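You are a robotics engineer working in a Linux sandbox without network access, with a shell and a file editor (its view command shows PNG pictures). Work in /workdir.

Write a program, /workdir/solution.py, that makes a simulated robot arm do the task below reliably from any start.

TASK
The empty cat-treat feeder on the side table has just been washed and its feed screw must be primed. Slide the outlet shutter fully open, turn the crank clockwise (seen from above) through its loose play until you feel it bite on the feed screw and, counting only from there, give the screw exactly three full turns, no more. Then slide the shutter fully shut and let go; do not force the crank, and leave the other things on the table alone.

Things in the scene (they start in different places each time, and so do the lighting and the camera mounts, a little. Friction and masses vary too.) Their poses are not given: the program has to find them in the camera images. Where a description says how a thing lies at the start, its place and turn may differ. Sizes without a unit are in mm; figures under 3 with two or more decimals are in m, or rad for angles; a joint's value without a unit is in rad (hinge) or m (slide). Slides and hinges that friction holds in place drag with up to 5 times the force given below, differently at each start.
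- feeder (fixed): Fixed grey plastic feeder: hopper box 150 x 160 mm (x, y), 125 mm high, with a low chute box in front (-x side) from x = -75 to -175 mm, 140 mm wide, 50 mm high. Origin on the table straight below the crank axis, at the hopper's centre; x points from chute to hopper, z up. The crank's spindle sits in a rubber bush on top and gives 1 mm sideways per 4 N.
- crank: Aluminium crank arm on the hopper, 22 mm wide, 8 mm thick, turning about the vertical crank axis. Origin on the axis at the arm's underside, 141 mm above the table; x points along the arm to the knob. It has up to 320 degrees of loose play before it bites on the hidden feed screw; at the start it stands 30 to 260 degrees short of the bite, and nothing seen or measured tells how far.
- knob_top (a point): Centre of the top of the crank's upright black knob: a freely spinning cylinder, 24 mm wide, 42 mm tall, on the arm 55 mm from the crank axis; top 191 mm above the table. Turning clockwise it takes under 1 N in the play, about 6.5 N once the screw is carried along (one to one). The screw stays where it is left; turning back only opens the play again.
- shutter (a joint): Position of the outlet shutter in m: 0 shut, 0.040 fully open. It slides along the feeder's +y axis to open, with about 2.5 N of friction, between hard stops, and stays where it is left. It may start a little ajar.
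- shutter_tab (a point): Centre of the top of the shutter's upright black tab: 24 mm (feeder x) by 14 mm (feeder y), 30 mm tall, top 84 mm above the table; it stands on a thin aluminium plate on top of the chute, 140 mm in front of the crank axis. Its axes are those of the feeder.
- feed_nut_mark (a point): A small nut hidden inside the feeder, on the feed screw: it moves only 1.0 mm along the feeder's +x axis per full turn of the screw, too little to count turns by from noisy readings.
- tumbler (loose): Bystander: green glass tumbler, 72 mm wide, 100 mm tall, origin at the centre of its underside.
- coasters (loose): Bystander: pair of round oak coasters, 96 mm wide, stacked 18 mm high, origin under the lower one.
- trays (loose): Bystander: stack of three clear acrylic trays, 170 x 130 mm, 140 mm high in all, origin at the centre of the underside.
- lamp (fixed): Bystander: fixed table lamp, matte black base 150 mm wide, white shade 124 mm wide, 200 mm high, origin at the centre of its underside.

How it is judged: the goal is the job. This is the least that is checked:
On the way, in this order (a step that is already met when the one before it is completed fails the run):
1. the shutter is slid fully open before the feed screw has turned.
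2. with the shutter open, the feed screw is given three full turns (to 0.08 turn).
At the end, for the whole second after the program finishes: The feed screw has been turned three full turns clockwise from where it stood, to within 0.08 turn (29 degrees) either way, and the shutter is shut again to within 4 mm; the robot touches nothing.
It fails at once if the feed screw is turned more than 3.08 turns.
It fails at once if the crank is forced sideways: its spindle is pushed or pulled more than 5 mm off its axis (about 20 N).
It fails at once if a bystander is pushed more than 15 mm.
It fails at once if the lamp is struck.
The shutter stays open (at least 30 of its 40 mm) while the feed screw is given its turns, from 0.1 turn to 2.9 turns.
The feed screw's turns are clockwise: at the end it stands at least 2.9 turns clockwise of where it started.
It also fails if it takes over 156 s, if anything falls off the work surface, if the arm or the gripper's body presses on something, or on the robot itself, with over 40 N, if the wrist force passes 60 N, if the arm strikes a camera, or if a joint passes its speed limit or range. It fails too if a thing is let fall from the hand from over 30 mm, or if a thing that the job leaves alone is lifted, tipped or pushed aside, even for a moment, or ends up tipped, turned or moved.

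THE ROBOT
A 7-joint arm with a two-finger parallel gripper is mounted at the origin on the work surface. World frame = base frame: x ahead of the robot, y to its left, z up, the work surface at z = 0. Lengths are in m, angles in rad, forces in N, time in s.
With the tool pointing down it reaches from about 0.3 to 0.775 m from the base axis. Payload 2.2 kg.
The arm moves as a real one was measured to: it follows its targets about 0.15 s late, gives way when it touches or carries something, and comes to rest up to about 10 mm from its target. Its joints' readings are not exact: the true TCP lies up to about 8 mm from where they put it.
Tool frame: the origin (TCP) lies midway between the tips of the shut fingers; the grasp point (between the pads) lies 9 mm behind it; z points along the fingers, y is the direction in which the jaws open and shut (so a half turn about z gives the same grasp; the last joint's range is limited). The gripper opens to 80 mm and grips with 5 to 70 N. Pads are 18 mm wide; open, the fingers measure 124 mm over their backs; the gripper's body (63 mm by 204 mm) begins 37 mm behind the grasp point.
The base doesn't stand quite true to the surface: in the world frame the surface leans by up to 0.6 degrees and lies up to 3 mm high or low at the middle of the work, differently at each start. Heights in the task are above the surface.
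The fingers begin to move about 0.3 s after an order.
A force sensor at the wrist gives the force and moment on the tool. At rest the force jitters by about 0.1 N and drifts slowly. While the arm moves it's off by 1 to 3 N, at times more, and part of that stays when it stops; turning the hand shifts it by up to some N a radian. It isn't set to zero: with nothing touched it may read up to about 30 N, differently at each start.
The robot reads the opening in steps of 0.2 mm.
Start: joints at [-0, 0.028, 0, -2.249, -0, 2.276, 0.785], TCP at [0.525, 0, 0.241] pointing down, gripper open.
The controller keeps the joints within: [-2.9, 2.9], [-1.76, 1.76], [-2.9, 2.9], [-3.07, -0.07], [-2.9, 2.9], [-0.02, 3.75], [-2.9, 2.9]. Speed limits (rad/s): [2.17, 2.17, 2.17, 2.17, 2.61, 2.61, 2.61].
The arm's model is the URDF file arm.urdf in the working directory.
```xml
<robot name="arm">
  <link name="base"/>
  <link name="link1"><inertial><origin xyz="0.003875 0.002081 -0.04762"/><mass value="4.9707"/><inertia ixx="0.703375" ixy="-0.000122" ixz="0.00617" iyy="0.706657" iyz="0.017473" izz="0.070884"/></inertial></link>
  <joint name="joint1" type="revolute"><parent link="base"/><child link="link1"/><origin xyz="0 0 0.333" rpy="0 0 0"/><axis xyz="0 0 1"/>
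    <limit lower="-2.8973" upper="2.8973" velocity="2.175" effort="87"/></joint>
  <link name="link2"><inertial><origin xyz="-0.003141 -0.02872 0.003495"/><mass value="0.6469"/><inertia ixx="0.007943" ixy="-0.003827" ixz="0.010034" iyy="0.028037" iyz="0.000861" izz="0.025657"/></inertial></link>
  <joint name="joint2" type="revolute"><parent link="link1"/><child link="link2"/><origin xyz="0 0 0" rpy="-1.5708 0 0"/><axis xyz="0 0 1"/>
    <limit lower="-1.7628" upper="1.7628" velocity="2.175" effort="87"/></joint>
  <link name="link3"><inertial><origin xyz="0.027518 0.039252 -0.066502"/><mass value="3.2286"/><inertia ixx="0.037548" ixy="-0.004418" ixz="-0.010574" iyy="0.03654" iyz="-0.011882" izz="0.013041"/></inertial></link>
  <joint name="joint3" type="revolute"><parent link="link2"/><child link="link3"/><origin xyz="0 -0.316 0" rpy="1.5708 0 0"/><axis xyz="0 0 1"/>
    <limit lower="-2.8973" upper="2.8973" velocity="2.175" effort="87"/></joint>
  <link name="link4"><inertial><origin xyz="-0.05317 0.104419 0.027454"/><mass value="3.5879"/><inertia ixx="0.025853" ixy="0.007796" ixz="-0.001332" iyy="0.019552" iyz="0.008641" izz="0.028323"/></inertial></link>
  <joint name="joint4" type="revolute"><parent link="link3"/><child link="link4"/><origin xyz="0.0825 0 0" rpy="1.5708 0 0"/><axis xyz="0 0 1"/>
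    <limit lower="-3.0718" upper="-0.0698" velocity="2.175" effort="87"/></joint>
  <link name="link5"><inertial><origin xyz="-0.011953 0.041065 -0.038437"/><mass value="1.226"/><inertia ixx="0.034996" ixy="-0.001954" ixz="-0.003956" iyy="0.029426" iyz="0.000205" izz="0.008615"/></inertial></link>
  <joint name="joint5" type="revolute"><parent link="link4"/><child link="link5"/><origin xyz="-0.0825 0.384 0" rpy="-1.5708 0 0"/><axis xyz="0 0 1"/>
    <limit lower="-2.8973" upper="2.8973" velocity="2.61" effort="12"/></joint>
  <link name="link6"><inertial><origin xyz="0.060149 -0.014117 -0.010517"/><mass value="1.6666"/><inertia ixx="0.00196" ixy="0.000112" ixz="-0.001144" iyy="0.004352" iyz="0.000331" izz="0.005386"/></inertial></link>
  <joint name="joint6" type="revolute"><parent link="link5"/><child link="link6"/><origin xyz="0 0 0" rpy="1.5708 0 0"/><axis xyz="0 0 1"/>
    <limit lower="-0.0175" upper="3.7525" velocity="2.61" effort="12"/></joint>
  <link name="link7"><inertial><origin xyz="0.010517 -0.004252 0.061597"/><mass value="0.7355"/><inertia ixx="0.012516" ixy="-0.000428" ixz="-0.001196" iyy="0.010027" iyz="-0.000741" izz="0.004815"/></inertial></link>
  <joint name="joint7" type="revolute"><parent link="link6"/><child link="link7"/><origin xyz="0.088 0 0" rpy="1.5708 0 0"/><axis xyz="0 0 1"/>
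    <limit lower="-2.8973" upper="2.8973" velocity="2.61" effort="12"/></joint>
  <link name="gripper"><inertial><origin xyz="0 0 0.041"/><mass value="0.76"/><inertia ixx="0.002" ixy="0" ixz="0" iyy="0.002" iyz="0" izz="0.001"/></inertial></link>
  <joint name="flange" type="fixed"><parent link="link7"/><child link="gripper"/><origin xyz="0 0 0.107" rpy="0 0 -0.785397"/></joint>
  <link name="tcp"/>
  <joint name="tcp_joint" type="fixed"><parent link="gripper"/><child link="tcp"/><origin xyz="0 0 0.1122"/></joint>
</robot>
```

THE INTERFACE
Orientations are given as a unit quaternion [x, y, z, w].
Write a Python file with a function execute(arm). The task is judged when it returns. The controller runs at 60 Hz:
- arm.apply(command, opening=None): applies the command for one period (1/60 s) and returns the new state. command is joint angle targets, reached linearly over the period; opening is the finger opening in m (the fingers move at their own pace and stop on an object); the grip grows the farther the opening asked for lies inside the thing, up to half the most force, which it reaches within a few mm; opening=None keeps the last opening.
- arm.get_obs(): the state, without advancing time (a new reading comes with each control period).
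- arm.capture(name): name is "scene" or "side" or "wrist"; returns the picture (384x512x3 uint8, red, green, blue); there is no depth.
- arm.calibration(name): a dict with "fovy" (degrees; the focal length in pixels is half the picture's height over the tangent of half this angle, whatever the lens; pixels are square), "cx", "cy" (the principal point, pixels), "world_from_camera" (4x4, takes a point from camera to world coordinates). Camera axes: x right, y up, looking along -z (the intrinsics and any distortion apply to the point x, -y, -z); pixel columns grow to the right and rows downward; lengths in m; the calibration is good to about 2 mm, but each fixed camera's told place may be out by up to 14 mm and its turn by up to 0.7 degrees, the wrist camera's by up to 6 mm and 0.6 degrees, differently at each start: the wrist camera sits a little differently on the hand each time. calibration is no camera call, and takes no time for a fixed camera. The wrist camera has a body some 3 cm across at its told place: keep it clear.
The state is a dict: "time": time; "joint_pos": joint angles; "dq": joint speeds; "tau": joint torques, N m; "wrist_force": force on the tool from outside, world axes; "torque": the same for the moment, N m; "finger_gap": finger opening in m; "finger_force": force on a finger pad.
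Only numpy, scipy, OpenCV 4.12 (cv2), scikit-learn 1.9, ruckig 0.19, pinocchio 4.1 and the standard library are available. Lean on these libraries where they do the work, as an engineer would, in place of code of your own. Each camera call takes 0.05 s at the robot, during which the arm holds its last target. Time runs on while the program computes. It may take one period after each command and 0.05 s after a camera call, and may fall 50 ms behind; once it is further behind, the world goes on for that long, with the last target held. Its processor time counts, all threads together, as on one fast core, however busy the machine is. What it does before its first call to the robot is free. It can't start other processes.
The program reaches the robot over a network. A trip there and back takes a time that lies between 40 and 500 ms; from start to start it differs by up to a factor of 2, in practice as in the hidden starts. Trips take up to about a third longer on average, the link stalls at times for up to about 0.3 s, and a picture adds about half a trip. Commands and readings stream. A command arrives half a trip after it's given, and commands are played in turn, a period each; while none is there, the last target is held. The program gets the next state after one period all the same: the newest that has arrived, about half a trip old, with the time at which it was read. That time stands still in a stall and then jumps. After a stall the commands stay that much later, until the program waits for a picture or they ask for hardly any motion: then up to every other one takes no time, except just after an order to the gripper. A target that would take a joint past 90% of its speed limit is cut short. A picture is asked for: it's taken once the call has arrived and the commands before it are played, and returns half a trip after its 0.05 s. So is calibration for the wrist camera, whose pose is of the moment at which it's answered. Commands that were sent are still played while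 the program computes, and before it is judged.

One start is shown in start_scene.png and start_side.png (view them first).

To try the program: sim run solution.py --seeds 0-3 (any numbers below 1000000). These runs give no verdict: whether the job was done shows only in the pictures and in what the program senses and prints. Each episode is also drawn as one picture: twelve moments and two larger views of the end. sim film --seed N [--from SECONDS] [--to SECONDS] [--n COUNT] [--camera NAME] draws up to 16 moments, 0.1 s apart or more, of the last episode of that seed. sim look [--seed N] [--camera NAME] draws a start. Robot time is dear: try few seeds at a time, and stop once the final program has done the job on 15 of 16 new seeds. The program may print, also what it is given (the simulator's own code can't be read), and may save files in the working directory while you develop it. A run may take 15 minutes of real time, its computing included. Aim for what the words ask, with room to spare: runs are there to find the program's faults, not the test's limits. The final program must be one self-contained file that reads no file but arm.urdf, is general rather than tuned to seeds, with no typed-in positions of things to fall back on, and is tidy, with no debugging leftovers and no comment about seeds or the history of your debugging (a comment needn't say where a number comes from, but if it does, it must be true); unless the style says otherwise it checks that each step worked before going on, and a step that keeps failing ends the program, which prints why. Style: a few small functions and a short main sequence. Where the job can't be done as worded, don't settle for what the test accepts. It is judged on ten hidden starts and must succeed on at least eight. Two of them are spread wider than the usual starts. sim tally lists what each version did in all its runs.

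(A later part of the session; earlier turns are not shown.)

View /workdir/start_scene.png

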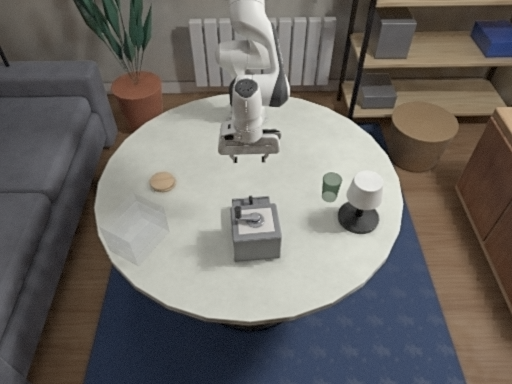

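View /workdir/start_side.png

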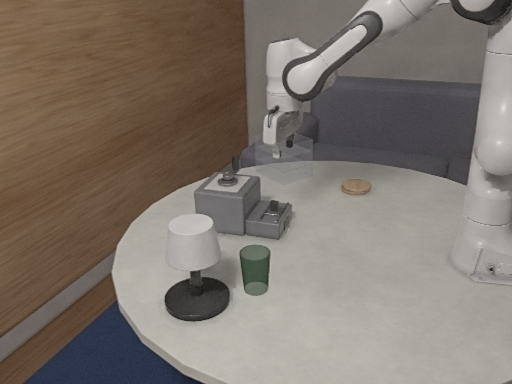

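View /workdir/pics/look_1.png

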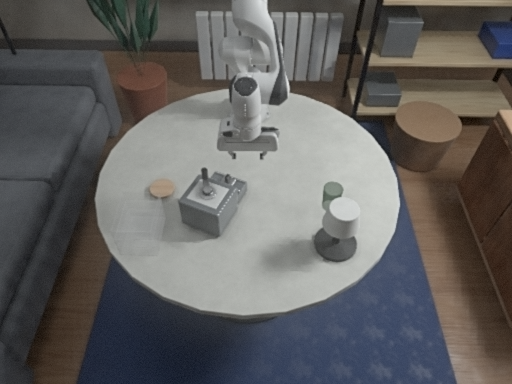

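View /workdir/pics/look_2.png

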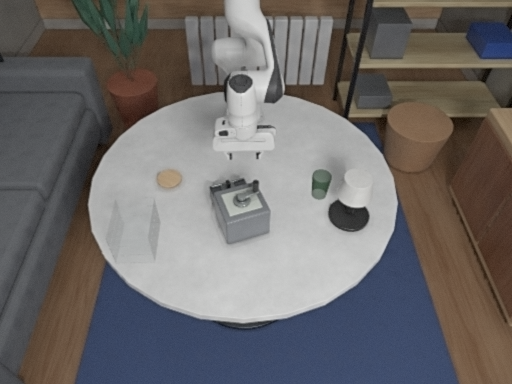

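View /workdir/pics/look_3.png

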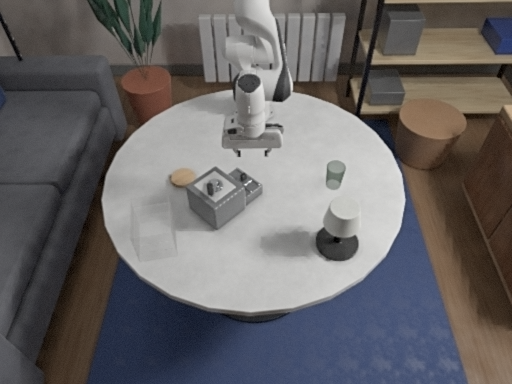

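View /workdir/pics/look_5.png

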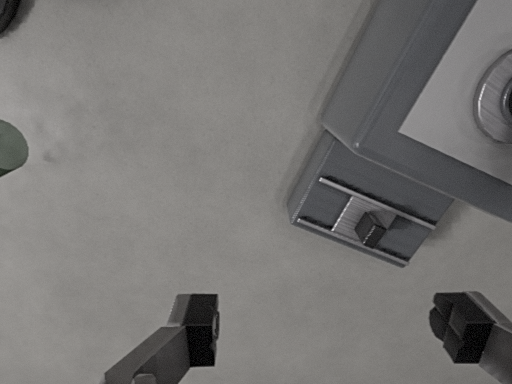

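```bash
cd /workdir; mkdir -p d; cat > probe.py <<'E'
import numpy as np, pinocchio as pin, cv2, pickle, time, os
M=pin.buildModelFromUrdf('arm.urdf'); D=M.createData(); F=M.getFrameId('tcp')
def fk(q):
    pin.framesForwardKinematics(M,D,np.asarray(q)); return D.oMf[F].homogeneous.copy()
def down(yaw):
    c,s=np.cos(yaw),np.sin(yaw); return np.array([[c,s,0],[s,-c,0],[0,0,-1.]])
def ik(p,R,q):
    q=q.copy()
    for i in range(30):
        T=fk(q); e=np.r_[p-T[:3,3],pin.log3(R@T[:3,:3].T)]
        if np.abs(e).max()<1e-6:break
        J=pin.computeFrameJacobian(M,D,q,F,pin.LOCAL_WORLD_ALIGNED)
        q+=J.T@np.linalg.solve(J@J.T+1e-5*np.eye(6),e)
    return q
def execute(arm):
    np.set_printoptions(precision=4,suppress=True)
    s=arm.get_obs(); print(s); q=np.array(s['joint_pos']); print(fk(q))
    out=[];log=[]
    def snap(n):
        t=arm.get_obs()['time']
        im=arm.capture(n); c=arm.calibration(n); s=arm.get_obs()
        out.append((n,im,c,s,q.copy())); print(n,t,s['time'])
        return c,s
    for n in('scene','side','wrist'):
        c,s=snap(n); print(c)
    print(np.linalg.inv(fk(s['joint_pos']))@c['world_from_camera'])
    for p,y in [([.5,0,.40],0),([.55,0,.32],0),([.55,-.08,.32],0),([.55,.08,.32],0)]:
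        q1=ik(np.array(p),down(y),q); q0=q
        for u in np.r_[np.linspace(0,1,100),np.ones(60)]:
            q=q0+(q1-q0)*(u**3*(10-15*u+6*u*u)); s=arm.apply(q); log.append((q,s))
        c,s=snap('wrist'); print(p,fk(s['joint_pos'])[:3,3],s['wrist_force'])
        print(np.linalg.inv(fk(s['joint_pos']))@c['world_from_camera'])
    k=len([f for f in os.listdir('d') if f.startswith('p')])
    pickle.dump((out,log),open(f'd/p{k}.pkl','wb'))
E
sim run probe.py --seeds 0-1; ls d
```

```text
seed 0: ran (19.85 s)
  peaks (forces smoothed over 0.04 s; joint_speed as a share of its limit): {'wrist_N': 0.78, 'joint_speed': 0.17}
  printed:
    {'time': 0.0, 'joint_pos': array([-0.0001,  0.0293,  0.0002, -2.2482, -0.    ,  2.2759,  0.7855]), 'dq': array([-0.0034, -0.0016, -0.0026,  0.    ,  0.0019,  0.0056,  0.0004]), 'tau': array([ -0.2306, -29.5085,  -0.1041,  21.0629,   0.4665,   2.3419,
             0.0983]), 'wrist_force': array([ 2.4103,  4.4357, -7.4173]), 'torque': array([ 0.0717, -0.0662, -0.0191]), 'finger_force': 0.0, 'finger_gap': 0.080522}
    [[ 1.     -0.     -0.0016  0.525 ]
     [-0.     -1.      0.      0.    ]
     [-0.0016 -0.     -1.      0.2405]
     [ 0.      0.      0.      1.    ]]
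    scene 0.0 0.5167
    {'fovy': 48.76858375282164, 'cx': 250.2235051058577, 'cy': 196.70939437331955, 'world_from_camera': array([[-0.0168, -0.7534,  0.6573,  1.558 ],
           [ 0.9997, -0.0235, -0.0014,  0.0203],
           [ 0.0165,  0.6571,  0.7536,  1.2506],
           [ 0.    ,  0.    ,  0.    ,  1.    ]])}
    side 0.5167 1.3
    {'fovy': 41.84152820176963, 'cx': 256.22250773552895, 'cy': 187.6683265186717, 'world_from_camera': array([[-0.9054,  0.1841, -0.3825,  0.0644],
           [-0.4241, -0.3524,  0.8342,  1.1884],
           [ 0.0188,  0.9176,  0.3972,  0.6808],
           [ 0.    ,  0.    ,  0.    ,  1.    ]])}
    wrist 1.3 2.5583
    {'fovy': 65.08335377031014, 'cx': 256.1107232199112, 'cy': 190.35016280360634, 'world_from_camera': array([[ 0.0001,  0.932 ,  0.3625,  0.6041],
           [-1.    ,  0.0001,  0.0001,  0.0231],
           [ 0.    , -0.3625,  0.932 ,  0.333 ],
           [ 0.    ,  0.    ,  0.    ,  1.    ]])}
    [[ 0.0001  0.9326  0.361   0.079 ]
     [ 1.     -0.0001 -0.0001 -0.0231]
     [-0.      0.361  -0.9326 -0.0926]
     [ 0.      0.      0.      1.    ]]
    wrist 5.225 6.4583
    [0.5, 0, 0.4] [ 0.5041 -0.      0.3958] [ 2.2963  4.4426 -7.7368]
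    [[ 0.0002  0.9326  0.361   0.079 ]
     [ 1.     -0.0001 -0.0001 -0.0231]
     [-0.0001  0.361  -0.9326 -0.0926]
     [ 0.      0.      0.      1.    ]]
    wrist 9.125 10.4333
    [0.55, 0, 0.32] [0.5447 0.     0.319 ] [ 2.3043  4.378  -7.4998]
    [[ 0.0001  0.9325  0.3611  0.079 ]
     [ 1.     -0.0001 -0.0001 -0.0231]
     [-0.0001  0.3611 -0.9325 -0.0926]
     [ 0.      0.      0.      1.    ]]
    wrist 13.125 14.3833
    [0.55, -0.08, 0.32] [ 0.5449 -0.0773  0.3194] [ 2.3868  4.6162 -7.5885]
    [[ 0.0001  0.9325  0.3611  0.0789]
     [ 1.     -0.0001 -0.     -0.0231]
     [ 0.      0.3611 -0.9325 -0.0926]
     [ 0.      0.      0.      1.    ]]
    wrist 17.025 18.3167
    [0.55, 0.08, 0.32] [0.545  0.0779 0.3192] [ 2.358   4.3213 -7.6982]
    [[ 0.0002  0.9325  0.3611  0.079 ]
     [ 1.     -0.0002 -0.0001 -0.0232]
     [-0.0001  0.3611 -0.9325 -0.0926]
     [ 0.      0.      0.      1.    ]]
seed 1: ran (20.32 s)
  peaks (forces smoothed over 0.04 s; joint_speed as a share of its limit): {'wrist_N': 0.77, 'joint_speed': 0.17}
  printed:
    {'time': 0.0, 'joint_pos': array([-0.0001,  0.0293,  0.0001, -2.2482,  0.    ,  2.276 ,  0.7854]), 'dq': array([-0.0029,  0.    ,  0.0037,  0.0028,  0.0019,  0.0027,  0.0011]), 'tau': array([ -0.0502, -29.2597,   0.0962,  21.2315,   0.5302,   2.3826,
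             0.0969]), 'wrist_force': array([ 0.6062, -4.3691, -1.9164]), 'torque': array([-0.0091,  0.0149, -0.0629]), 'finger_force': 0.0, 'finger_gap': 0.080522}
    [[ 1.      0.     -0.0015  0.525 ]
     [ 0.     -1.      0.      0.    ]
     [-0.0015 -0.     -1.      0.2405]
     [ 0.      0.      0.      1.    ]]
    scene 0.0 0.525
    {'fovy': 48.76858375282164, 'cx': 250.2235051058577, 'cy': 196.70939437331955, 'world_from_camera': array([[ 0.0081, -0.7425,  0.6698,  1.5739],
           [ 0.9999, -0.0006, -0.0128,  0.0088],
           [ 0.0099,  0.6698,  0.7425,  1.1939],
           [ 0.    ,  0.    ,  0.    ,  1.    ]])}
    side 0.525 1.4
    {'fovy': 41.84152820176963, 'cx': 256.22250773552895, 'cy': 187.6683265186717, 'world_from_camera': array([[-0.915 ,  0.152 , -0.3738,  0.0698],
           [-0.4034, -0.3664,  0.8384,  1.206 ],
           [-0.0095,  0.9179,  0.3966,  0.6904],
           [ 0.    ,  0.    ,  0.    ,  1.    ]])}
    wrist 1.4 2.725
    {'fovy': 65.08335377031014, 'cx': 256.1107232199112, 'cy': 190.35016280360634, 'world_from_camera': array([[ 0.0001,  0.932 ,  0.3625,  0.6041],
           [-1.    ,  0.0001,  0.0001,  0.0231],
           [ 0.    , -0.3625,  0.932 ,  0.333 ],
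           [ 0.    ,  0.    ,  0.    ,  1.    ]])}
    [[ 0.0002  0.9325  0.3611  0.079 ]
     [ 1.     -0.0002 -0.0001 -0.0231]
     [-0.      0.3611 -0.9325 -0.0926]
     [ 0.      0.      0.      1.    ]]
    wrist 5.3917 6.7167
    [0.5, 0, 0.4] [0.5042 0.     0.3957] [ 0.7065 -4.1995 -1.7906]
    [[ 0.0001  0.9325  0.3611  0.079 ]
     [ 1.     -0.0001 -0.0001 -0.0231]
     [-0.0001  0.3611 -0.9325 -0.0926]
     [ 0.      0.      0.      1.    ]]
    wrist 9.3667 10.7417
    [0.55, 0, 0.32] [ 0.5447 -0.      0.319 ] [ 0.8038 -4.3673 -1.7101]
    [[ 0.0002  0.9325  0.3611  0.079 ]
     [ 1.     -0.0002 -0.0001 -0.0232]
     [-0.      0.3611 -0.9325 -0.0926]
     [ 0.      0.      0.      1.    ]]
    wrist 13.4083 14.75
    [0.55, -0.08, 0.32] [ 0.5449 -0.0772  0.3194] [ 0.8883 -4.2393 -1.897 ]
    [[ 0.0001  0.9325  0.3612  0.079 ]
     [ 1.     -0.0001 -0.0001 -0.0231]
     [-0.      0.3612 -0.9325 -0.0925]
     [ 0.      0.      0.      1.    ]]
    wrist 17.425 18.775
    [0.55, 0.08, 0.32] [0.545  0.0777 0.3192] [ 0.5755 -4.3105 -1.8568]
    [[ 0.0002  0.9325  0.3611  0.079 ]
     [ 1.     -0.0002 -0.0001 -0.0232]
     [-0.0001  0.3611 -0.9325 -0.0926]
     [ 0.      0.      0.      1.    ]]
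seed 0 drawn, picture: /workdir/pics/film_2_0.png
seed 1 drawn, picture: /workdir/pics/film_2_1.png
2 run
p0.pkl
p1.pkl
```

```bash
cd /workdir; cat > v.py <<'E'
import pickle,cv2,numpy as np
for k in (0,1):
    out,log=pickle.load(open(f'd/p{k}.pkl','rb'))
    ims=[o[1][...,::-1] for o in out]
    cv2.imwrite(f'pics/m{k}.png',np.vstack([np.hstack(ims[1:4]),np.hstack(ims[4:7])]))
    cv2.imwrite(f'pics/z{k}.png',cv2.resize(ims[5 if k==0 else 4],None,fx=2.5,fy=2.5,interpolation=cv2.INTER_CUBIC))
E
python3 v.py
```

View /workdir/pics/m0.png

View /workdir/pics/m1.png

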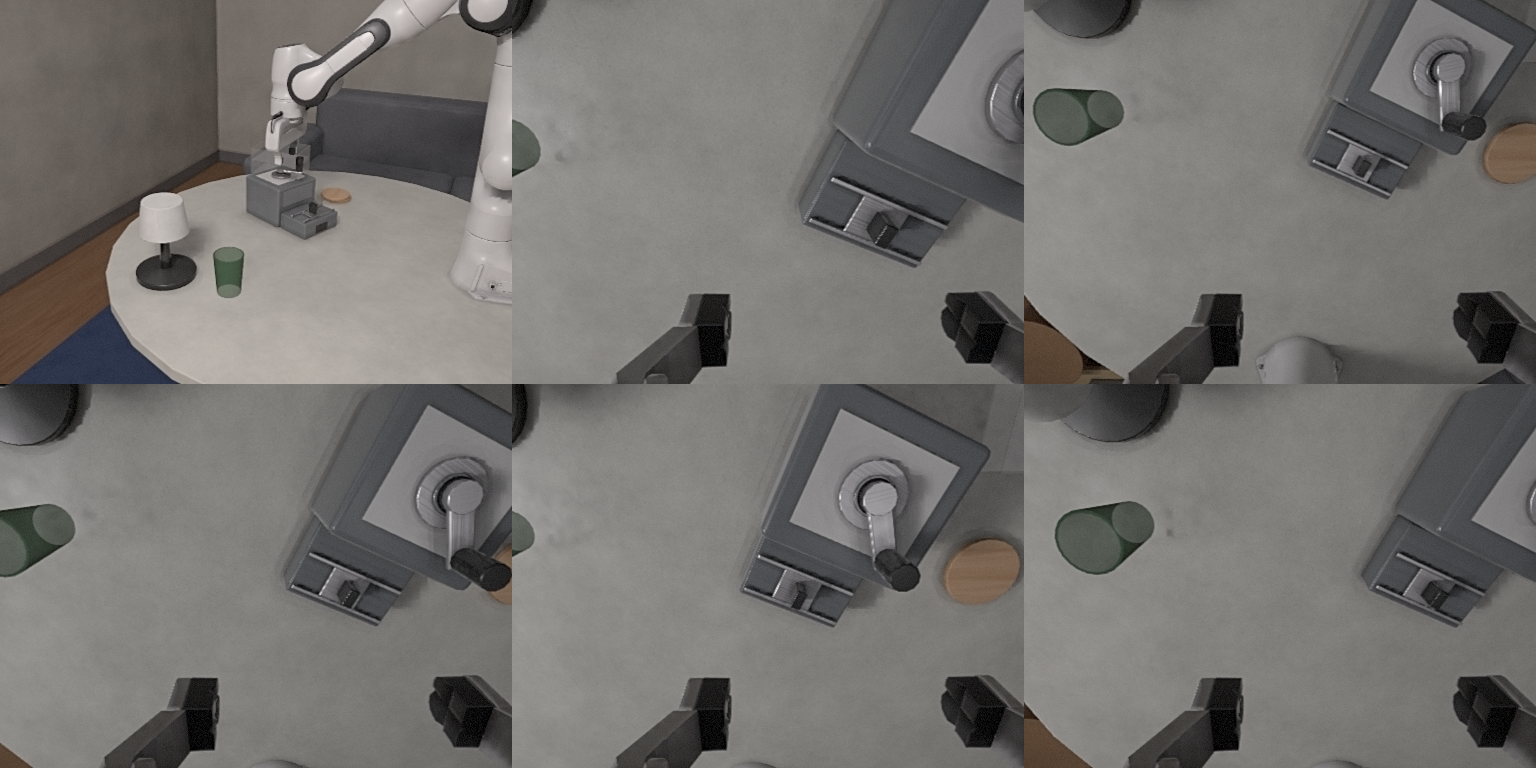

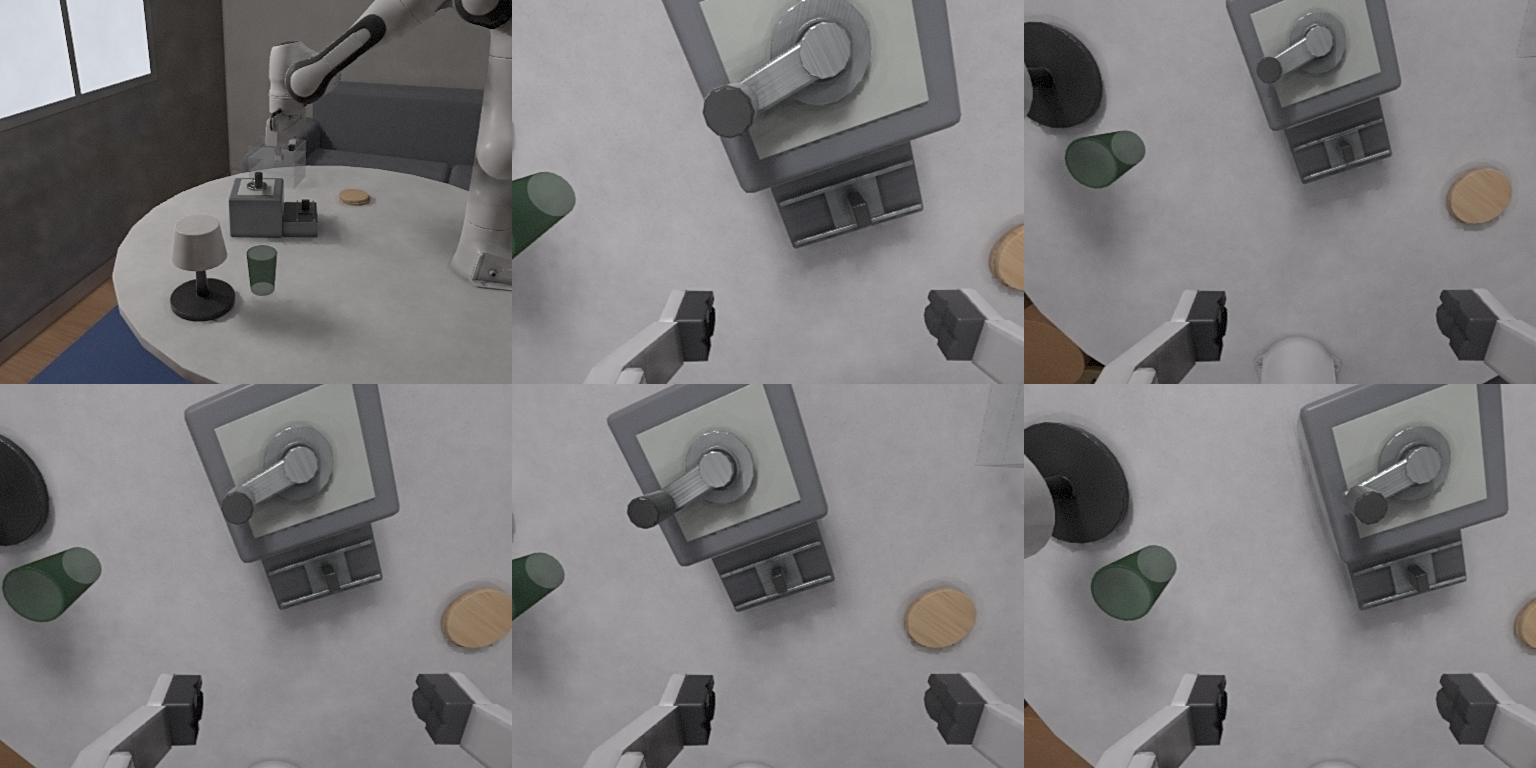

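```bash
cd /workdir; cat > v.py <<'E'
import pickle,cv2,numpy as np
def proj(c,P):
    T=c['world_from_camera'];p=(P-T[:3,3])@T[:3,:3];f=192/np.tan(np.radians(c['fovy'])/2)
    return np.stack([c['cx']+f*p[...,0]/-p[...,2],c['cy']-f*p[...,1]/-p[...,2]],-1)
def ray(c,uv,z):
    T=c['world_from_camera'];f=192/np.tan(np.radians(c['fovy'])/2)
    d=T[:3,:3]@np.array([(uv[0]-c['cx'])/f,-(uv[1]-c['cy'])/f,-1]);return T[:3,3]+d*(z-T[2,3])/d[2]
if __name__=='__main__':
  np.set_printoptions(precision=4,suppress=True)
  out,log=pickle.load(open(f'd/p0.pkl','rb'));c=out[5][2]
  P=np.array([ray(c,(u-512,v-384),.125) for u,v in[(840,409),(959,468),(902,565),(790,521)]]);print(P,np.linalg.norm(P-np.roll(P,1,0),axis=1),P.mean(0))
  out,log=pickle.load(open(f'd/p1.pkl','rb'));c=out[5][2]
  P=np.array([ray(c,(u-512,v-384),.125) for u,v in[(635,430),(680,541),(801,501)]]);print(P,np.linalg.norm(P-np.roll(P,1,0),axis=1))
  a=[]
  for k,i in((0,2),(1,2)):
    out,log=pickle.load(open(f'd/p{k}.pkl','rb'))
    a.append(cv2.resize(out[i][1][:,130:,::-1],None,fx=2.5,fy=2.5,interpolation=cv2.INTER_CUBIC))
  cv2.imwrite('pics/z.png',np.clip(np.hstack(a)*1.4,0,255).astype('u1'))
E
python3 v.py
```

View /workdir/pics/z.png

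```text
[[ 0.6585 -0.1159  0.125 ]
 [ 0.6103 -0.226   0.125 ]
 [ 0.5182 -0.1891  0.125 ]
 [ 0.5646 -0.0752  0.125 ]] [0.1023 0.1202 0.0992 0.1229] [ 0.5879 -0.1516  0.125 ]
[[ 0.6451  0.0588  0.125 ]
 [ 0.5463  0.0324  0.125 ]
 [ 0.5832 -0.0852  0.125 ]] [0.1567 0.1022 0.1232]
```

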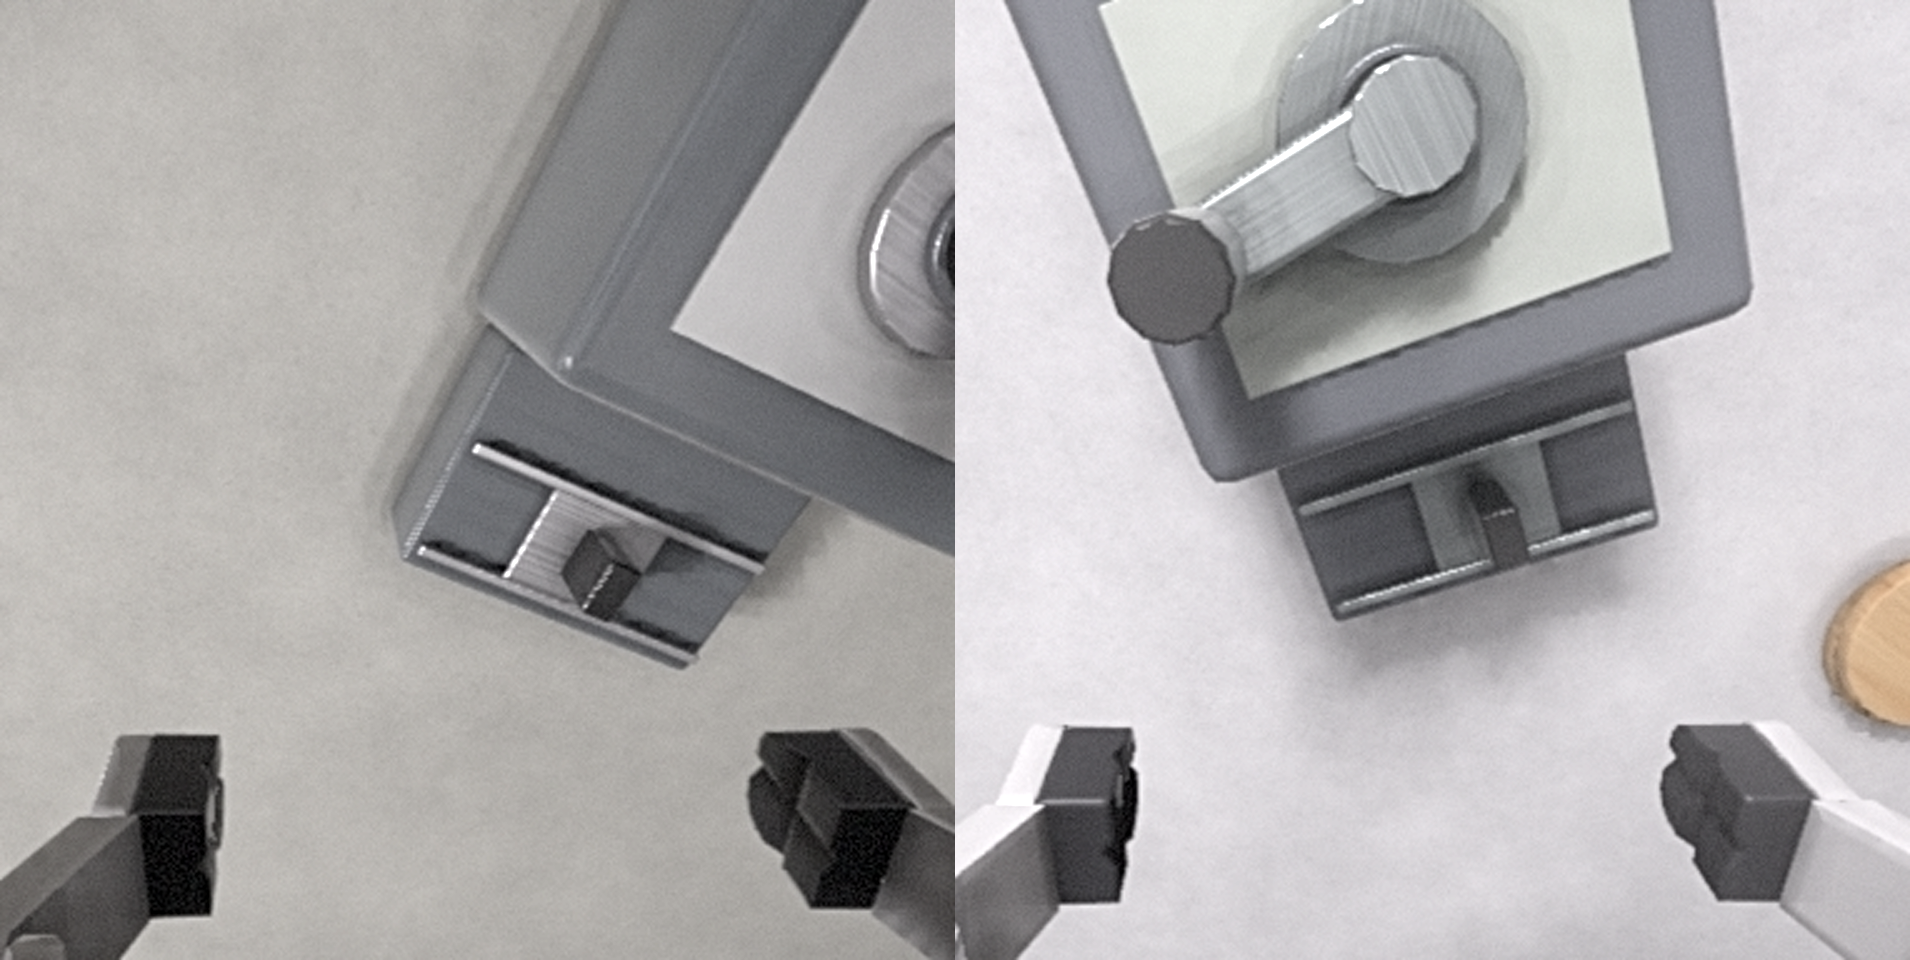

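```bash
cd /workdir; cat > a.py <<'E'
import pickle,numpy as np
np.set_printoptions(precision=1,suppress=True,linewidth=200)
for k in (0,1):
  out,log=pickle.load(open(f'd/p{k}.pkl','rb'))
  for i in range(0,len(log),16 if k==0 else 80):
    q,s=log[i+15]; print(i,round(s['time'],2),1e3*(q-log[0][0]),1e3*(s['joint_pos']-q),s['wrist_force'])
E
python3 a.py; for s in $(seq 4 19); do sim look --seed $s; done >/dev/null; python3 -c "
import cv2,numpy as np
I=[cv2.imread(f'pics/look_{i}.png')[90:330,80:420] for i in range(6,22)]
cv2.imwrite('pics/z.png',cv2.resize(np.vstack([np.hstack(I[i:i+4]) for i in range(0,16,4)]),None,fx=1.3,fy=1.3))"
```

View /workdir/pics/z.png

```text
0 2.83 [ -0.   -6.   -0.    4.8   0.  -10.7  -0. ] [ 0.   6.1 -0.1 -4.8  0.  10.8 -0.1] [ 2.5  4.4 -7.5]
16 3.08 [ -0.  -39.7  -0.   31.5   0.  -71.   -0. ] [  0.   39.7  -0.1 -31.5  -0.   71.   -0.1] [ 2.6  4.4 -7.6]
32 3.33 [  -0.   -99.4   -0.    78.9    0.  -177.6   -0. ] [ -0.   99.4  -0.1 -78.9  -0.  177.7  -0. ] [ 2.6  4.5 -7.5]
48 3.62 [  -0.  -163.2   -0.   129.5    0.  -291.6   -0.1] [   0.1  159.6   -0.1 -110.5   -0.   278.3   -0.1] [ 2.   4.1 -9.4]
64 3.89 [  -0.  -206.5   -0.   163.9    0.  -368.9   -0.1] [  0.1 152.7   0.  -99.   -0.  263.5  -0. ] [ 3.   4.6 -8.6]
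80 4.15 [  -0.  -219.4   -0.   174.1    0.  -392.    -0.1] [  0.1  94.6  -0.  -62.6   0.  171.2   0. ] [ 2.8  3.6 -7.3]
96 4.42 [  -0.  -219.6   -0.   174.3    0.  -392.3   -0.1] [  0.   39.2  -0.1 -22.9  -0.   74.1  -0. ] [ 1.6  4.5 -7.3]
112 4.69 [  -0.  -219.6   -0.   174.3    0.  -392.3   -0.1] [ 0.  11.1 -0.  -3.5 -0.  24.4  0. ] [ 1.9  4.1 -6.9]
128 4.95 [  -0.  -219.6   -0.   174.3    0.  -392.3   -0.1] [ 0.1  9.6 -0.1 -2.  -0.  18.7 -0. ] [ 2.4  4.6 -7.7]
144 5.22 [  -0.  -219.6   -0.   174.3    0.  -392.3   -0.1] [ 0.1  9.6 -0.  -2.   0.  18.5  0. ] [ 2.3  4.5 -7.7]
160 6.72 [  -0.  -214.2   -0.   174.7    0.  -387.3   -0.1] [ 0.   4.3 -0.  -2.5 -0.  13.5  0. ] [ 2.4  4.4 -7.6]
176 6.97 [  -0.  -183.9   -0.   177.3    0.  -359.6   -0.1] [  0.1 -26.   -0.1  -5.1  -0.  -14.1   0.1] [ 2.3  4.6 -7.7]
192 7.27 [  -0.  -130.2   -0.   181.9    0.  -310.5   -0.1] [  0.1 -79.7  -0.   -9.6   0.  -63.2   0. ] [ 2.1  4.5 -7.7]
208 7.53 [  -0.   -72.9   -0.   186.7   -0.  -258.1   -0.1] [   0.1 -132.4   -0.1  -14.5   -0.  -115.7    0. ] [ 2.4  4.9 -7. ]
224 7.8 [  -0.   -34.     0.   190.1   -0.  -222.5   -0.1] [   0.  -128.8   -0.1  -17.8    0.  -128.5    0. ] [ 2.5  5.1 -7.2]
240 8.07 [  -0.   -22.4    0.   191.    -0.  -211.9   -0.1] [  0.1 -83.   -0.  -17.5   0.  -84.4   0. ] [ 1.8  5.4 -7.6]
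256 8.33 [  -0.   -22.2    0.   191.1   -0.  -211.7   -0.1] [  0.1 -32.2  -0.  -11.6   0.1 -40.    0. ] [ 2.6  3.3 -7.1]
272 8.6 [  -0.   -22.2    0.   191.1   -0.  -211.7   -0.1] [  0.1  -6.2  -0.1  -5.8   0.  -20.4  -0.1] [ 2.6  4.2 -8. ]
288 8.85 [  -0.   -22.2    0.   191.1   -0.  -211.7   -0.1] [  0.1  -4.2  -0.1  -3.6   0.  -19.2  -0. ] [ 2.2  4.7 -7.6]
304 9.12 [  -0.   -22.2    0.   191.1   -0.  -211.7   -0.1] [  0.1  -4.1  -0.1  -3.5   0.  -19.3  -0. ] [ 2.3  4.6 -7.4]
320 10.72 [  -2.   -21.8   -2.   191.6    0.  -211.9   -4. ] [  2.   -4.7   2.   -4.1  -0.  -19.1   4. ] [ 2.3  4.5 -7.3]
336 10.99 [ -13.2  -19.1  -13.   194.8    0.3 -212.5  -26.4] [ 13.3  -7.3  12.9  -7.3  -0.3 -18.5  26.4] [ 2.2  4.6 -7.5]
352 11.24 [ -33.1  -14.5  -32.6  200.5    0.9 -213.5  -66.1] [ 33.1 -11.9  32.6 -13.   -0.9 -17.5  66. ] [ 2.3  4.5 -7.5]
368 11.49 [ -54.3   -9.5  -53.5  206.6    1.5 -214.7 -108.5] [ 53.6 -16.9  46.  -18.7  -1.4 -16.3 108.4] [ 2.1  5.2 -8.7]
384 11.78 [ -68.7   -6.2  -67.7  210.8    1.8 -215.5 -137.2] [ 51.  -18.3  39.5 -19.7  -1.8 -15.6 108.4] [ 2.8  3.8 -7.3]
400 12.05 [ -73.    -5.2  -71.9  212.     2.  -215.7 -145.8] [ 32.9 -13.9  22.1 -15.   -1.9 -15.3  74. ] [ 2.3  4.8 -8.3]
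416 12.31 [ -73.    -5.1  -72.   212.     2.  -215.7 -145.9] [ 15.4  -9.6   5.2 -10.   -2.  -15.3  38.9] [ 2.5  4.3 -7.5]
432 12.59 [ -73.    -5.1  -72.   212.     2.  -215.7 -145.9] [  7.2  -7.2  -2.6  -7.2  -1.9 -15.3  21. ] [ 2.3  4.8 -7.5]
448 12.85 [ -73.    -5.1  -72.   212.     2.  -215.7 -145.9] [  6.9  -6.9  -2.9  -6.8  -1.9 -15.3  19.4] [ 2.4  4.7 -7.5]
464 13.12 [ -73.    -5.1  -72.   212.     2.  -215.7 -145.9] [  7.   -6.9  -2.9  -6.8  -2.  -15.3  19.3] [ 2.5  4.7 -7.4]
480 14.65 [ -69.    -5.1  -68.1  212.     1.8 -215.7 -137.9] [  2.9  -6.9  -6.8  -6.8  -1.9 -15.3  11.3] [ 2.4  4.6 -7.5]
496 14.91 [ -46.1   -5.1  -46.4  212.     1.3 -215.7  -93.2] [-19.9  -6.9 -28.4  -6.7  -1.2 -15.3 -33.5] [ 2.4  4.7 -7.5]
512 15.18 [  -5.8   -5.1   -8.   212.     0.2 -215.7  -13.9] [ -60.3   -6.9  -66.9   -6.8   -0.2  -15.3 -112.8] [ 2.4  4.7 -7.4]
528 15.44 [  37.4   -5.2   33.1  212.    -0.9 -215.7   70.9] [ -96.7   -6.7  -93.9   -6.7    0.9  -15.3 -195.3] [ 2.7  3.7 -7. ]
544 15.7 [  66.7   -5.2   60.9  212.    -1.7 -215.7  128.4] [ -91.    -6.2  -87.4   -6.2    1.7  -15.3 -196.4] [ 2.5  4.3 -7.2]
560 15.96 [  75.5   -5.2   69.3  212.    -1.9 -215.7  145.6] [ -55.8   -6.1  -54.5   -6.1    1.9  -15.3 -130.8] [ 2.8  5.2 -8.1]
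576 16.24 [  75.6   -5.2   69.3  212.    -1.9 -215.7  145.8] [-18.8  -6.1 -20.4  -6.2   1.9 -15.3 -57.5] [ 3.   4.2 -7.9]
592 16.5 [  75.6   -5.2   69.3  212.    -1.9 -215.7  145.8] [ -0.9  -6.1  -4.1  -6.2   1.9 -15.3 -20.6] [ 2.5  5.2 -7.5]
608 16.76 [  75.6   -5.2   69.3  212.    -1.9 -215.7  145.8] [  0.2  -6.1  -3.1  -6.1   1.9 -15.3 -16. ] [ 2.2  5.  -7.6]
624 17.02 [  75.6   -5.2   69.3  212.    -1.9 -215.7  145.8] [  0.2  -6.1  -3.1  -6.1   1.9 -15.3 -15.7] [ 2.3  4.4 -7.6]
0 3.0 [ -0.   -6.   -0.    4.8   0.  -10.7  -0. ] [-0.   6.   0.  -4.7 -0.  10.8 -0.1] [ 0.4 -4.3 -1.8]
80 4.33 [  -0.  -219.5   -0.   174.2    0.  -392.1   -0. ] [  0.  107.6  -0.  -71.2   0.  192.4   0.1] [ 1.  -4.4 -1.6]
160 6.97 [  -0.  -214.2   -0.   174.7    0.  -387.4   -0. ] [ 0.   4.5 -0.  -2.5 -0.  13.7 -0. ] [ 0.8 -4.2 -1.6]
240 8.32 [  -0.   -22.4    0.   191.1   -0.  -211.9    0. ] [  0.  -92.   -0.  -18.5  -0.  -91.7  -0. ] [ 0.1 -4.4 -1.9]
320 11.01 [  -2.   -21.8   -2.   191.7    0.  -211.9   -4. ] [  2.   -4.7   2.   -4.1  -0.1 -19.2   4. ] [ 0.6 -4.4 -1.8]
400 12.32 [ -73.    -5.2  -71.9  212.     1.9 -215.8 -145.8] [ 37.1 -14.9  26.  -16.2  -2.  -15.4  82.2] [ 1.4 -4.9 -2.4]
480 15.02 [ -68.9   -5.2  -68.1  212.1    1.8 -215.8 -137.9] [  3.   -6.9  -6.7  -6.8  -1.9 -15.4  11.4] [ 0.8 -4.3 -1.8]
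560 16.36 [  75.5   -5.2   69.3  212.1   -1.9 -215.8  145.6] [ -59.3   -6.1  -58.3   -6.1    1.9  -15.4 -138. ] [ 0.3 -3.4 -1.9]
```

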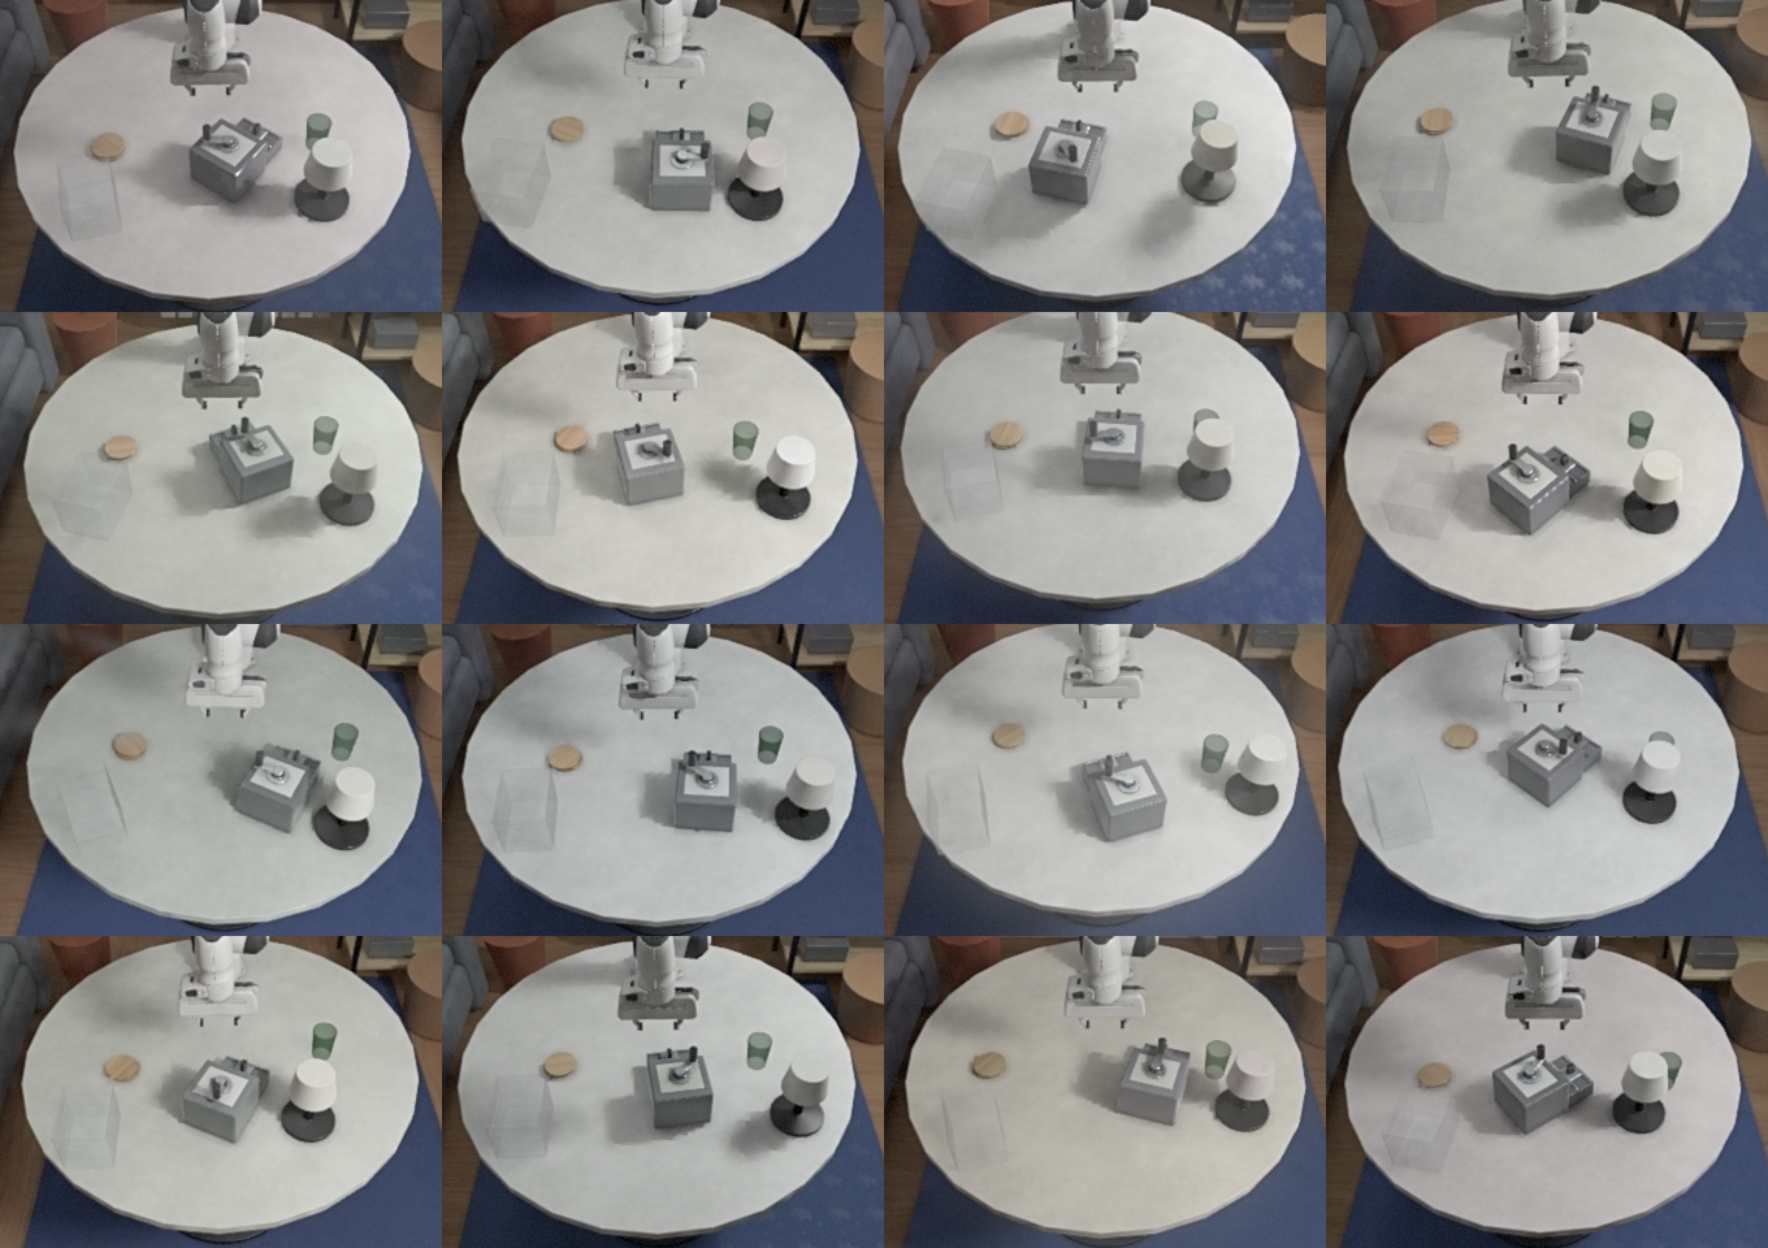

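```bash
cd /workdir; cat > base.py <<'E'
import cv2
import numpy as np
import pinocchio as pin
from scipy.ndimage import map_coordinates
from scipy.optimize import least_squares

DT = 1 / 60
UP = np.array([0.0, 0.0, 1.0])
LID_HALF = (0.050, 0.060)
LID_Z = 0.126
HOPPER_HALF = (0.075, 0.080)
Q_POSTURE = np.array([0, 0.028, 0, -2.249, 0, 2.276, 0.785])
Q_LOW = np.array([-2.7, -1.6, -2.7, -2.95, -2.7, 0.1, -2.7])
Q_HIGH = np.array([2.7, 1.6, 2.7, -0.2, 2.7, 3.6, 2.7])
JOINT_STICTION = np.array([3, 6, 3, 4, 10, 16, 16]) * 1e-3
MODEL = pin.buildModelFromUrdf("arm.urdf")
DATA = MODEL.createData()
TCP = MODEL.getFrameId("tcp")

def unit(angle):
    return np.stack([np.cos(angle), np.sin(angle), np.zeros_like(angle)], axis=-1)

def fk(q):
    pin.framesForwardKinematics(MODEL, DATA, np.asarray(q))
    return DATA.oMf[TCP].copy()

def hand_down(yaw):
    return pin.exp3(yaw * UP) @ np.diag([1.0, -1.0, -1.0])

def pose_error(q, point, rotation):
    pose = fk(q)
    return np.r_[point - pose.translation, pin.log3(rotation @ pose.rotation.T)]

def ik_near(q, point, rotation):
    for _ in range(3):
        jacobian = pin.computeFrameJacobian(MODEL, DATA, q, TCP, pin.LOCAL_WORLD_ALIGNED)
        q = q + np.linalg.lstsq(jacobian, pose_error(q, point, rotation), rcond=None)[0]
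    return q

def ik_posture(point, rotation):
    guess = Q_POSTURE.copy()
    guess[0] = np.arctan2(point[1], point[0])
    yaw = np.arctan2(rotation[1, 0], rotation[0, 0])
    guess[6] = (guess[6] + guess[0] - yaw + np.pi) % (2 * np.pi) - np.pi
    guess = np.clip(guess, Q_LOW + 0.01, Q_HIGH - 0.01)
    fit = least_squares(lambda q: np.r_[pose_error(q, point, rotation), 1e-3 * (q - guess)],
                        guess, bounds=(Q_LOW, Q_HIGH))
    return ik_near(fit.x, point, rotation)

def ramp(seconds):
    u = np.linspace(0, 1, int(seconds / DT) + 2)[1:]
    return u ** 3 * (10 - 15 * u + 6 * u ** 2)

class Robot:
    def __init__(self, arm):
        self.arm = arm
        self.state = arm.get_obs()
        self.q = np.array(self.state["joint_pos"])
        self.heading = np.zeros(7)
    def step(self, q, opening=None):
        self.heading = np.clip(self.heading + (q - self.q) / 0.001, -1, 1)
        self.q = q
        self.state = self.arm.apply(q + JOINT_STICTION * self.heading, opening)
    def hold(self, seconds, opening=None):
        for _ in range(int(seconds / DT)):
            self.step(self.q, opening)
    def travel(self, point, rotation):
        start, goal = self.q, ik_posture(point, rotation)
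        for u in ramp(0.7 + np.max(np.abs(goal - start) / np.array([.7,.7,.7,.7,1,1,1.4]))):
            self.step(start + u * (goal - start))
    def look(self):
        self.hold(0.5)
        picture = self.arm.capture("wrist")
        self.state = self.arm.get_obs()
        return picture, fk(self.state["joint_pos"])

class View:
    def __init__(self,picture,hand,cal,mount):
        self.shade=cv2.GaussianBlur(np.log(picture.mean(axis=2,dtype=np.float32)+10),(0,0),0.7)
        self.hand=hand; self.mount=mount
        self.focal=picture.shape[0]/2/np.tan(np.radians(cal['fovy'])/2)
        self.centre=np.array([cal['cx'],cal['cy']])
    def project(self,points,mount=None):
        camera=self.hand*(self.mount if mount is None else mount)
        local=(points-camera.translation)@camera.rotation
        return self.centre+self.focal*local[...,:2]*[1,-1]/-local[...,2:]
    def sample(self,pixels):
        return map_coordinates(self.shade,[pixels[...,1],pixels[...,0]],order=1,mode='nearest')
    def contrast(self,points,normals,reach=0.002):
        step=self.sample(self.project(points+reach*normals))-self.sample(self.project(points-reach*normals))
        return np.tanh(step/0.25)

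def rectangle(half,z,count=12):
    along=np.linspace(-0.85,0.85,count)[:,None]
    size=np.r_[half,0]
    sides=np.arange(4)*np.pi/2
    points=np.vstack([(unit(a)+along*unit(a+np.pi/2))*size for a in sides])+z*UP
    return points,np.repeat(unit(sides),count,axis=0)

def upright(x,y,yaw): return pin.SE3(pin.exp3(yaw*UP),np.array([x,y,0.]))
def place(pose,points): return points@pose.rotation.T+pose.translation

def search_feeder(view):
    cell,radius=0.003,40
    grid=np.stack(np.meshgrid(np.arange(-110,111),np.arange(-140,141),[0],indexing='ij'),-1)[:,:,0]*cell
    grid=grid+np.r_[(view.hand*view.mount).translation[:2],LID_Z]
    top=cv2.GaussianBlur(view.sample(view.project(grid)),(0,0),1.0)
    slope=np.dstack(np.gradient(top))
    slope=slope/(np.linalg.norm(slope,axis=2,keepdims=True)+0.03)
    lid,outward=rectangle(LID_HALF,0,24); rim,_=rectangle(HOPPER_HALF,0,24)
    points,normals=np.vstack([lid,rim]),np.vstack([-outward,outward])
    best=[]
    for yaw in np.radians(np.arange(-90,90,3)):
        turn=pin.exp3(yaw*UP)
        template=np.zeros((2*radius+1,2*radius+1,2),np.float32)
        rows,cols=(np.rint(points@turn.T/cell).astype(int)+radius).T[:2]
        template[rows,cols]=(normals@turn.T)[:,:2]/len(points)
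        _,score,_,(col,row)=cv2.minMaxLoc(cv2.matchTemplate(slope,template,cv2.TM_CCORR))
        best.append((score,*grid[row+radius,col+radius,:2],yaw))
    return max(best)
E
cat > probe.py <<'E'
import pickle,os,time
exec(open('base.py').read())
def execute(arm):
    r=Robot(arm); out=[]
    r.travel(np.array([.55,0,.55]),pin.exp3(np.array([0,-.36,0]))@hand_down(0))
    pic,hand=r.look(); cal=arm.calibration('wrist'); mount=fk(arm.get_obs()['joint_pos']).inverse()*pin.SE3(cal['world_from_camera'])
    out.append((pic,hand.homogeneous)); t=time.process_time()
    sc,x,y,yaw=search_feeder(View(pic,hand,cal,mount)); print(sc,x,y,np.degrees(yaw),time.process_time()-t)
    for k in (0,1,2):
        r.travel(np.array([x,y,.28]),hand_down(yaw+k*np.pi/2)); pic,hand=r.look(); out.append((pic,hand.homogeneous)); print(r.state['time'],np.round(r.q,2),np.round(1e3*(r.state['joint_pos']-r.q),1))
    p=np.array([x,y,.28])-.14*unit(yaw)
    r.travel(p,hand_down(yaw+np.pi))
    r.travel(p-.12*UP,hand_down(yaw+np.pi)); pic,hand=r.look(); out.append((pic,hand.homogeneous));print(r.state['time'],np.round(r.q,2),np.round(1e3*(r.state['joint_pos']-r.q),1))
    k=len([f for f in os.listdir('d') if f.startswith('s')])
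    pickle.dump((out,cal,mount.homogeneous,(x,y,yaw)),open(f'd/s{k}.pkl','wb'))
E
python3 - <<'E'
exec(open('base.py').read())
import pickle,time
for k in (0,1):
    out,log=pickle.load(open(f'd/p{k}.pkl','rb'));n,im,c,s,q=out[3];h=fk(s['joint_pos'])
    t=time.time();print(search_feeder(View(im,h,c,h.inverse()*pin.SE3(c['world_from_camera']))),time.time()-t)
np.set_printoptions(precision=2,suppress=True)
print(ik_posture(np.array([.55,0,.55]),pin.exp3(np.array([0,-.36,0]))@hand_down(0)))
for x in (.38,.52):
  for yaw in np.arange(-1.2,1.3,.3):
    t=time.time();q=ik_posture(np.array([x,0,.28]),hand_down(yaw+np.pi));t=time.time()-t;q2=q
    for z in np.linspace(.28,.07,20): q2=ik_near(q2,np.array([x,0,z]),hand_down(yaw+np.pi))
    print(round(yaw,1),q,q2,round(t,3))
E
```

```text
(0.5201407670974731, np.float64(0.5914726773048549), np.float64(-0.15385970408431487), np.float64(-0.4188790204786391)) 0.21526885032653809
(0.41600263118743896, np.float64(0.6155375247972067), np.float64(-0.0188620929733821), np.float64(0.3141592653589793)) 0.2151932716369629
[-0.   -0.25  0.   -1.86  0.    1.98  0.79]
-1.2 [-0.   -0.47  0.   -2.65  0.    2.18 -1.16] [-0.    0.1   0.   -2.78 -0.    2.88 -1.16] 0.003
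-0.9 [-0.   -0.47  0.   -2.65  0.    2.18 -1.46] [-0.    0.1   0.   -2.78 -0.    2.88 -1.46] 0.003
-0.6 [-0.   -0.47  0.   -2.65  0.    2.18 -1.76] [-0.    0.1   0.   -2.78 -0.    2.88 -1.76] 0.003
-0.3 [-0.   -0.47  0.   -2.65  0.    2.18 -2.06] [-0.    0.1   0.   -2.78 -0.    2.88 -2.06] 0.003
0.0 [-0.   -0.47  0.   -2.65  0.    2.18 -2.36] [-0.    0.1   0.   -2.78 -0.    2.88 -2.36] 0.003
0.3 [-0.   -0.47  0.   -2.65  0.    2.18 -2.66] [-0.    0.1   0.   -2.78 -0.    2.88 -2.66] 0.003
0.6 [ 0.55 -0.54 -0.54 -2.64 -0.32  2.14 -2.7 ] [ 0.72  0.13 -0.64 -2.77  0.3   2.87 -3.17] 0.004
0.9 [-0.68 -0.59  0.66 -2.64  0.41  2.11  2.7 ] [-0.91  0.16  0.81 -2.77 -0.42  2.85  3.33] 0.004
1.2 [-0.06 -0.47  0.06 -2.65  0.03  2.18  2.7 ] [-0.08  0.1   0.07 -2.78 -0.03  2.88  2.75] 0.004
-1.2 [-0.   -0.04  0.   -2.22 -0.    2.18 -1.16] [-0.    0.37  0.   -2.32 -0.    2.69 -1.16] 0.002
-0.9 [-0.   -0.04  0.   -2.22 -0.    2.18 -1.46] [-0.    0.37  0.   -2.32 -0.    2.69 -1.46] 0.002
-0.6 [-0.   -0.04  0.   -2.22 -0.    2.18 -1.76] [-0.    0.37  0.   -2.32 -0.    2.69 -1.76] 0.001
-0.3 [-0.   -0.04  0.   -2.22 -0.    2.18 -2.06] [-0.    0.37  0.   -2.32 -0.    2.69 -2.06] 0.002
0.0 [-0.   -0.04  0.   -2.22 -0.    2.18 -2.36] [-0.    0.37  0.   -2.32 -0.    2.69 -2.36] 0.002
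0.3 [-0.   -0.04  0.   -2.22 -0.    2.18 -2.66] [-0.    0.37  0.   -2.32 -0.    2.69 -2.66] 0.002
0.6 [ 1.48 -0.3  -1.42 -2.21 -0.35  2.13 -2.7 ] [ 2.22 -0.58 -2.28 -2.27 -0.8   2.52 -2.41] 0.004
0.9 [-1.52 -0.39  1.44 -2.2   0.45  2.1   2.7 ] [-2.17 -0.62  2.23 -2.26  0.86  2.49  2.44] 0.004
1.2 [-0.66 -0.05  0.65 -2.22  0.04  2.18  2.7 ] [-0.53  0.42  0.49 -2.31 -0.42  2.65  3.02] 0.004
```

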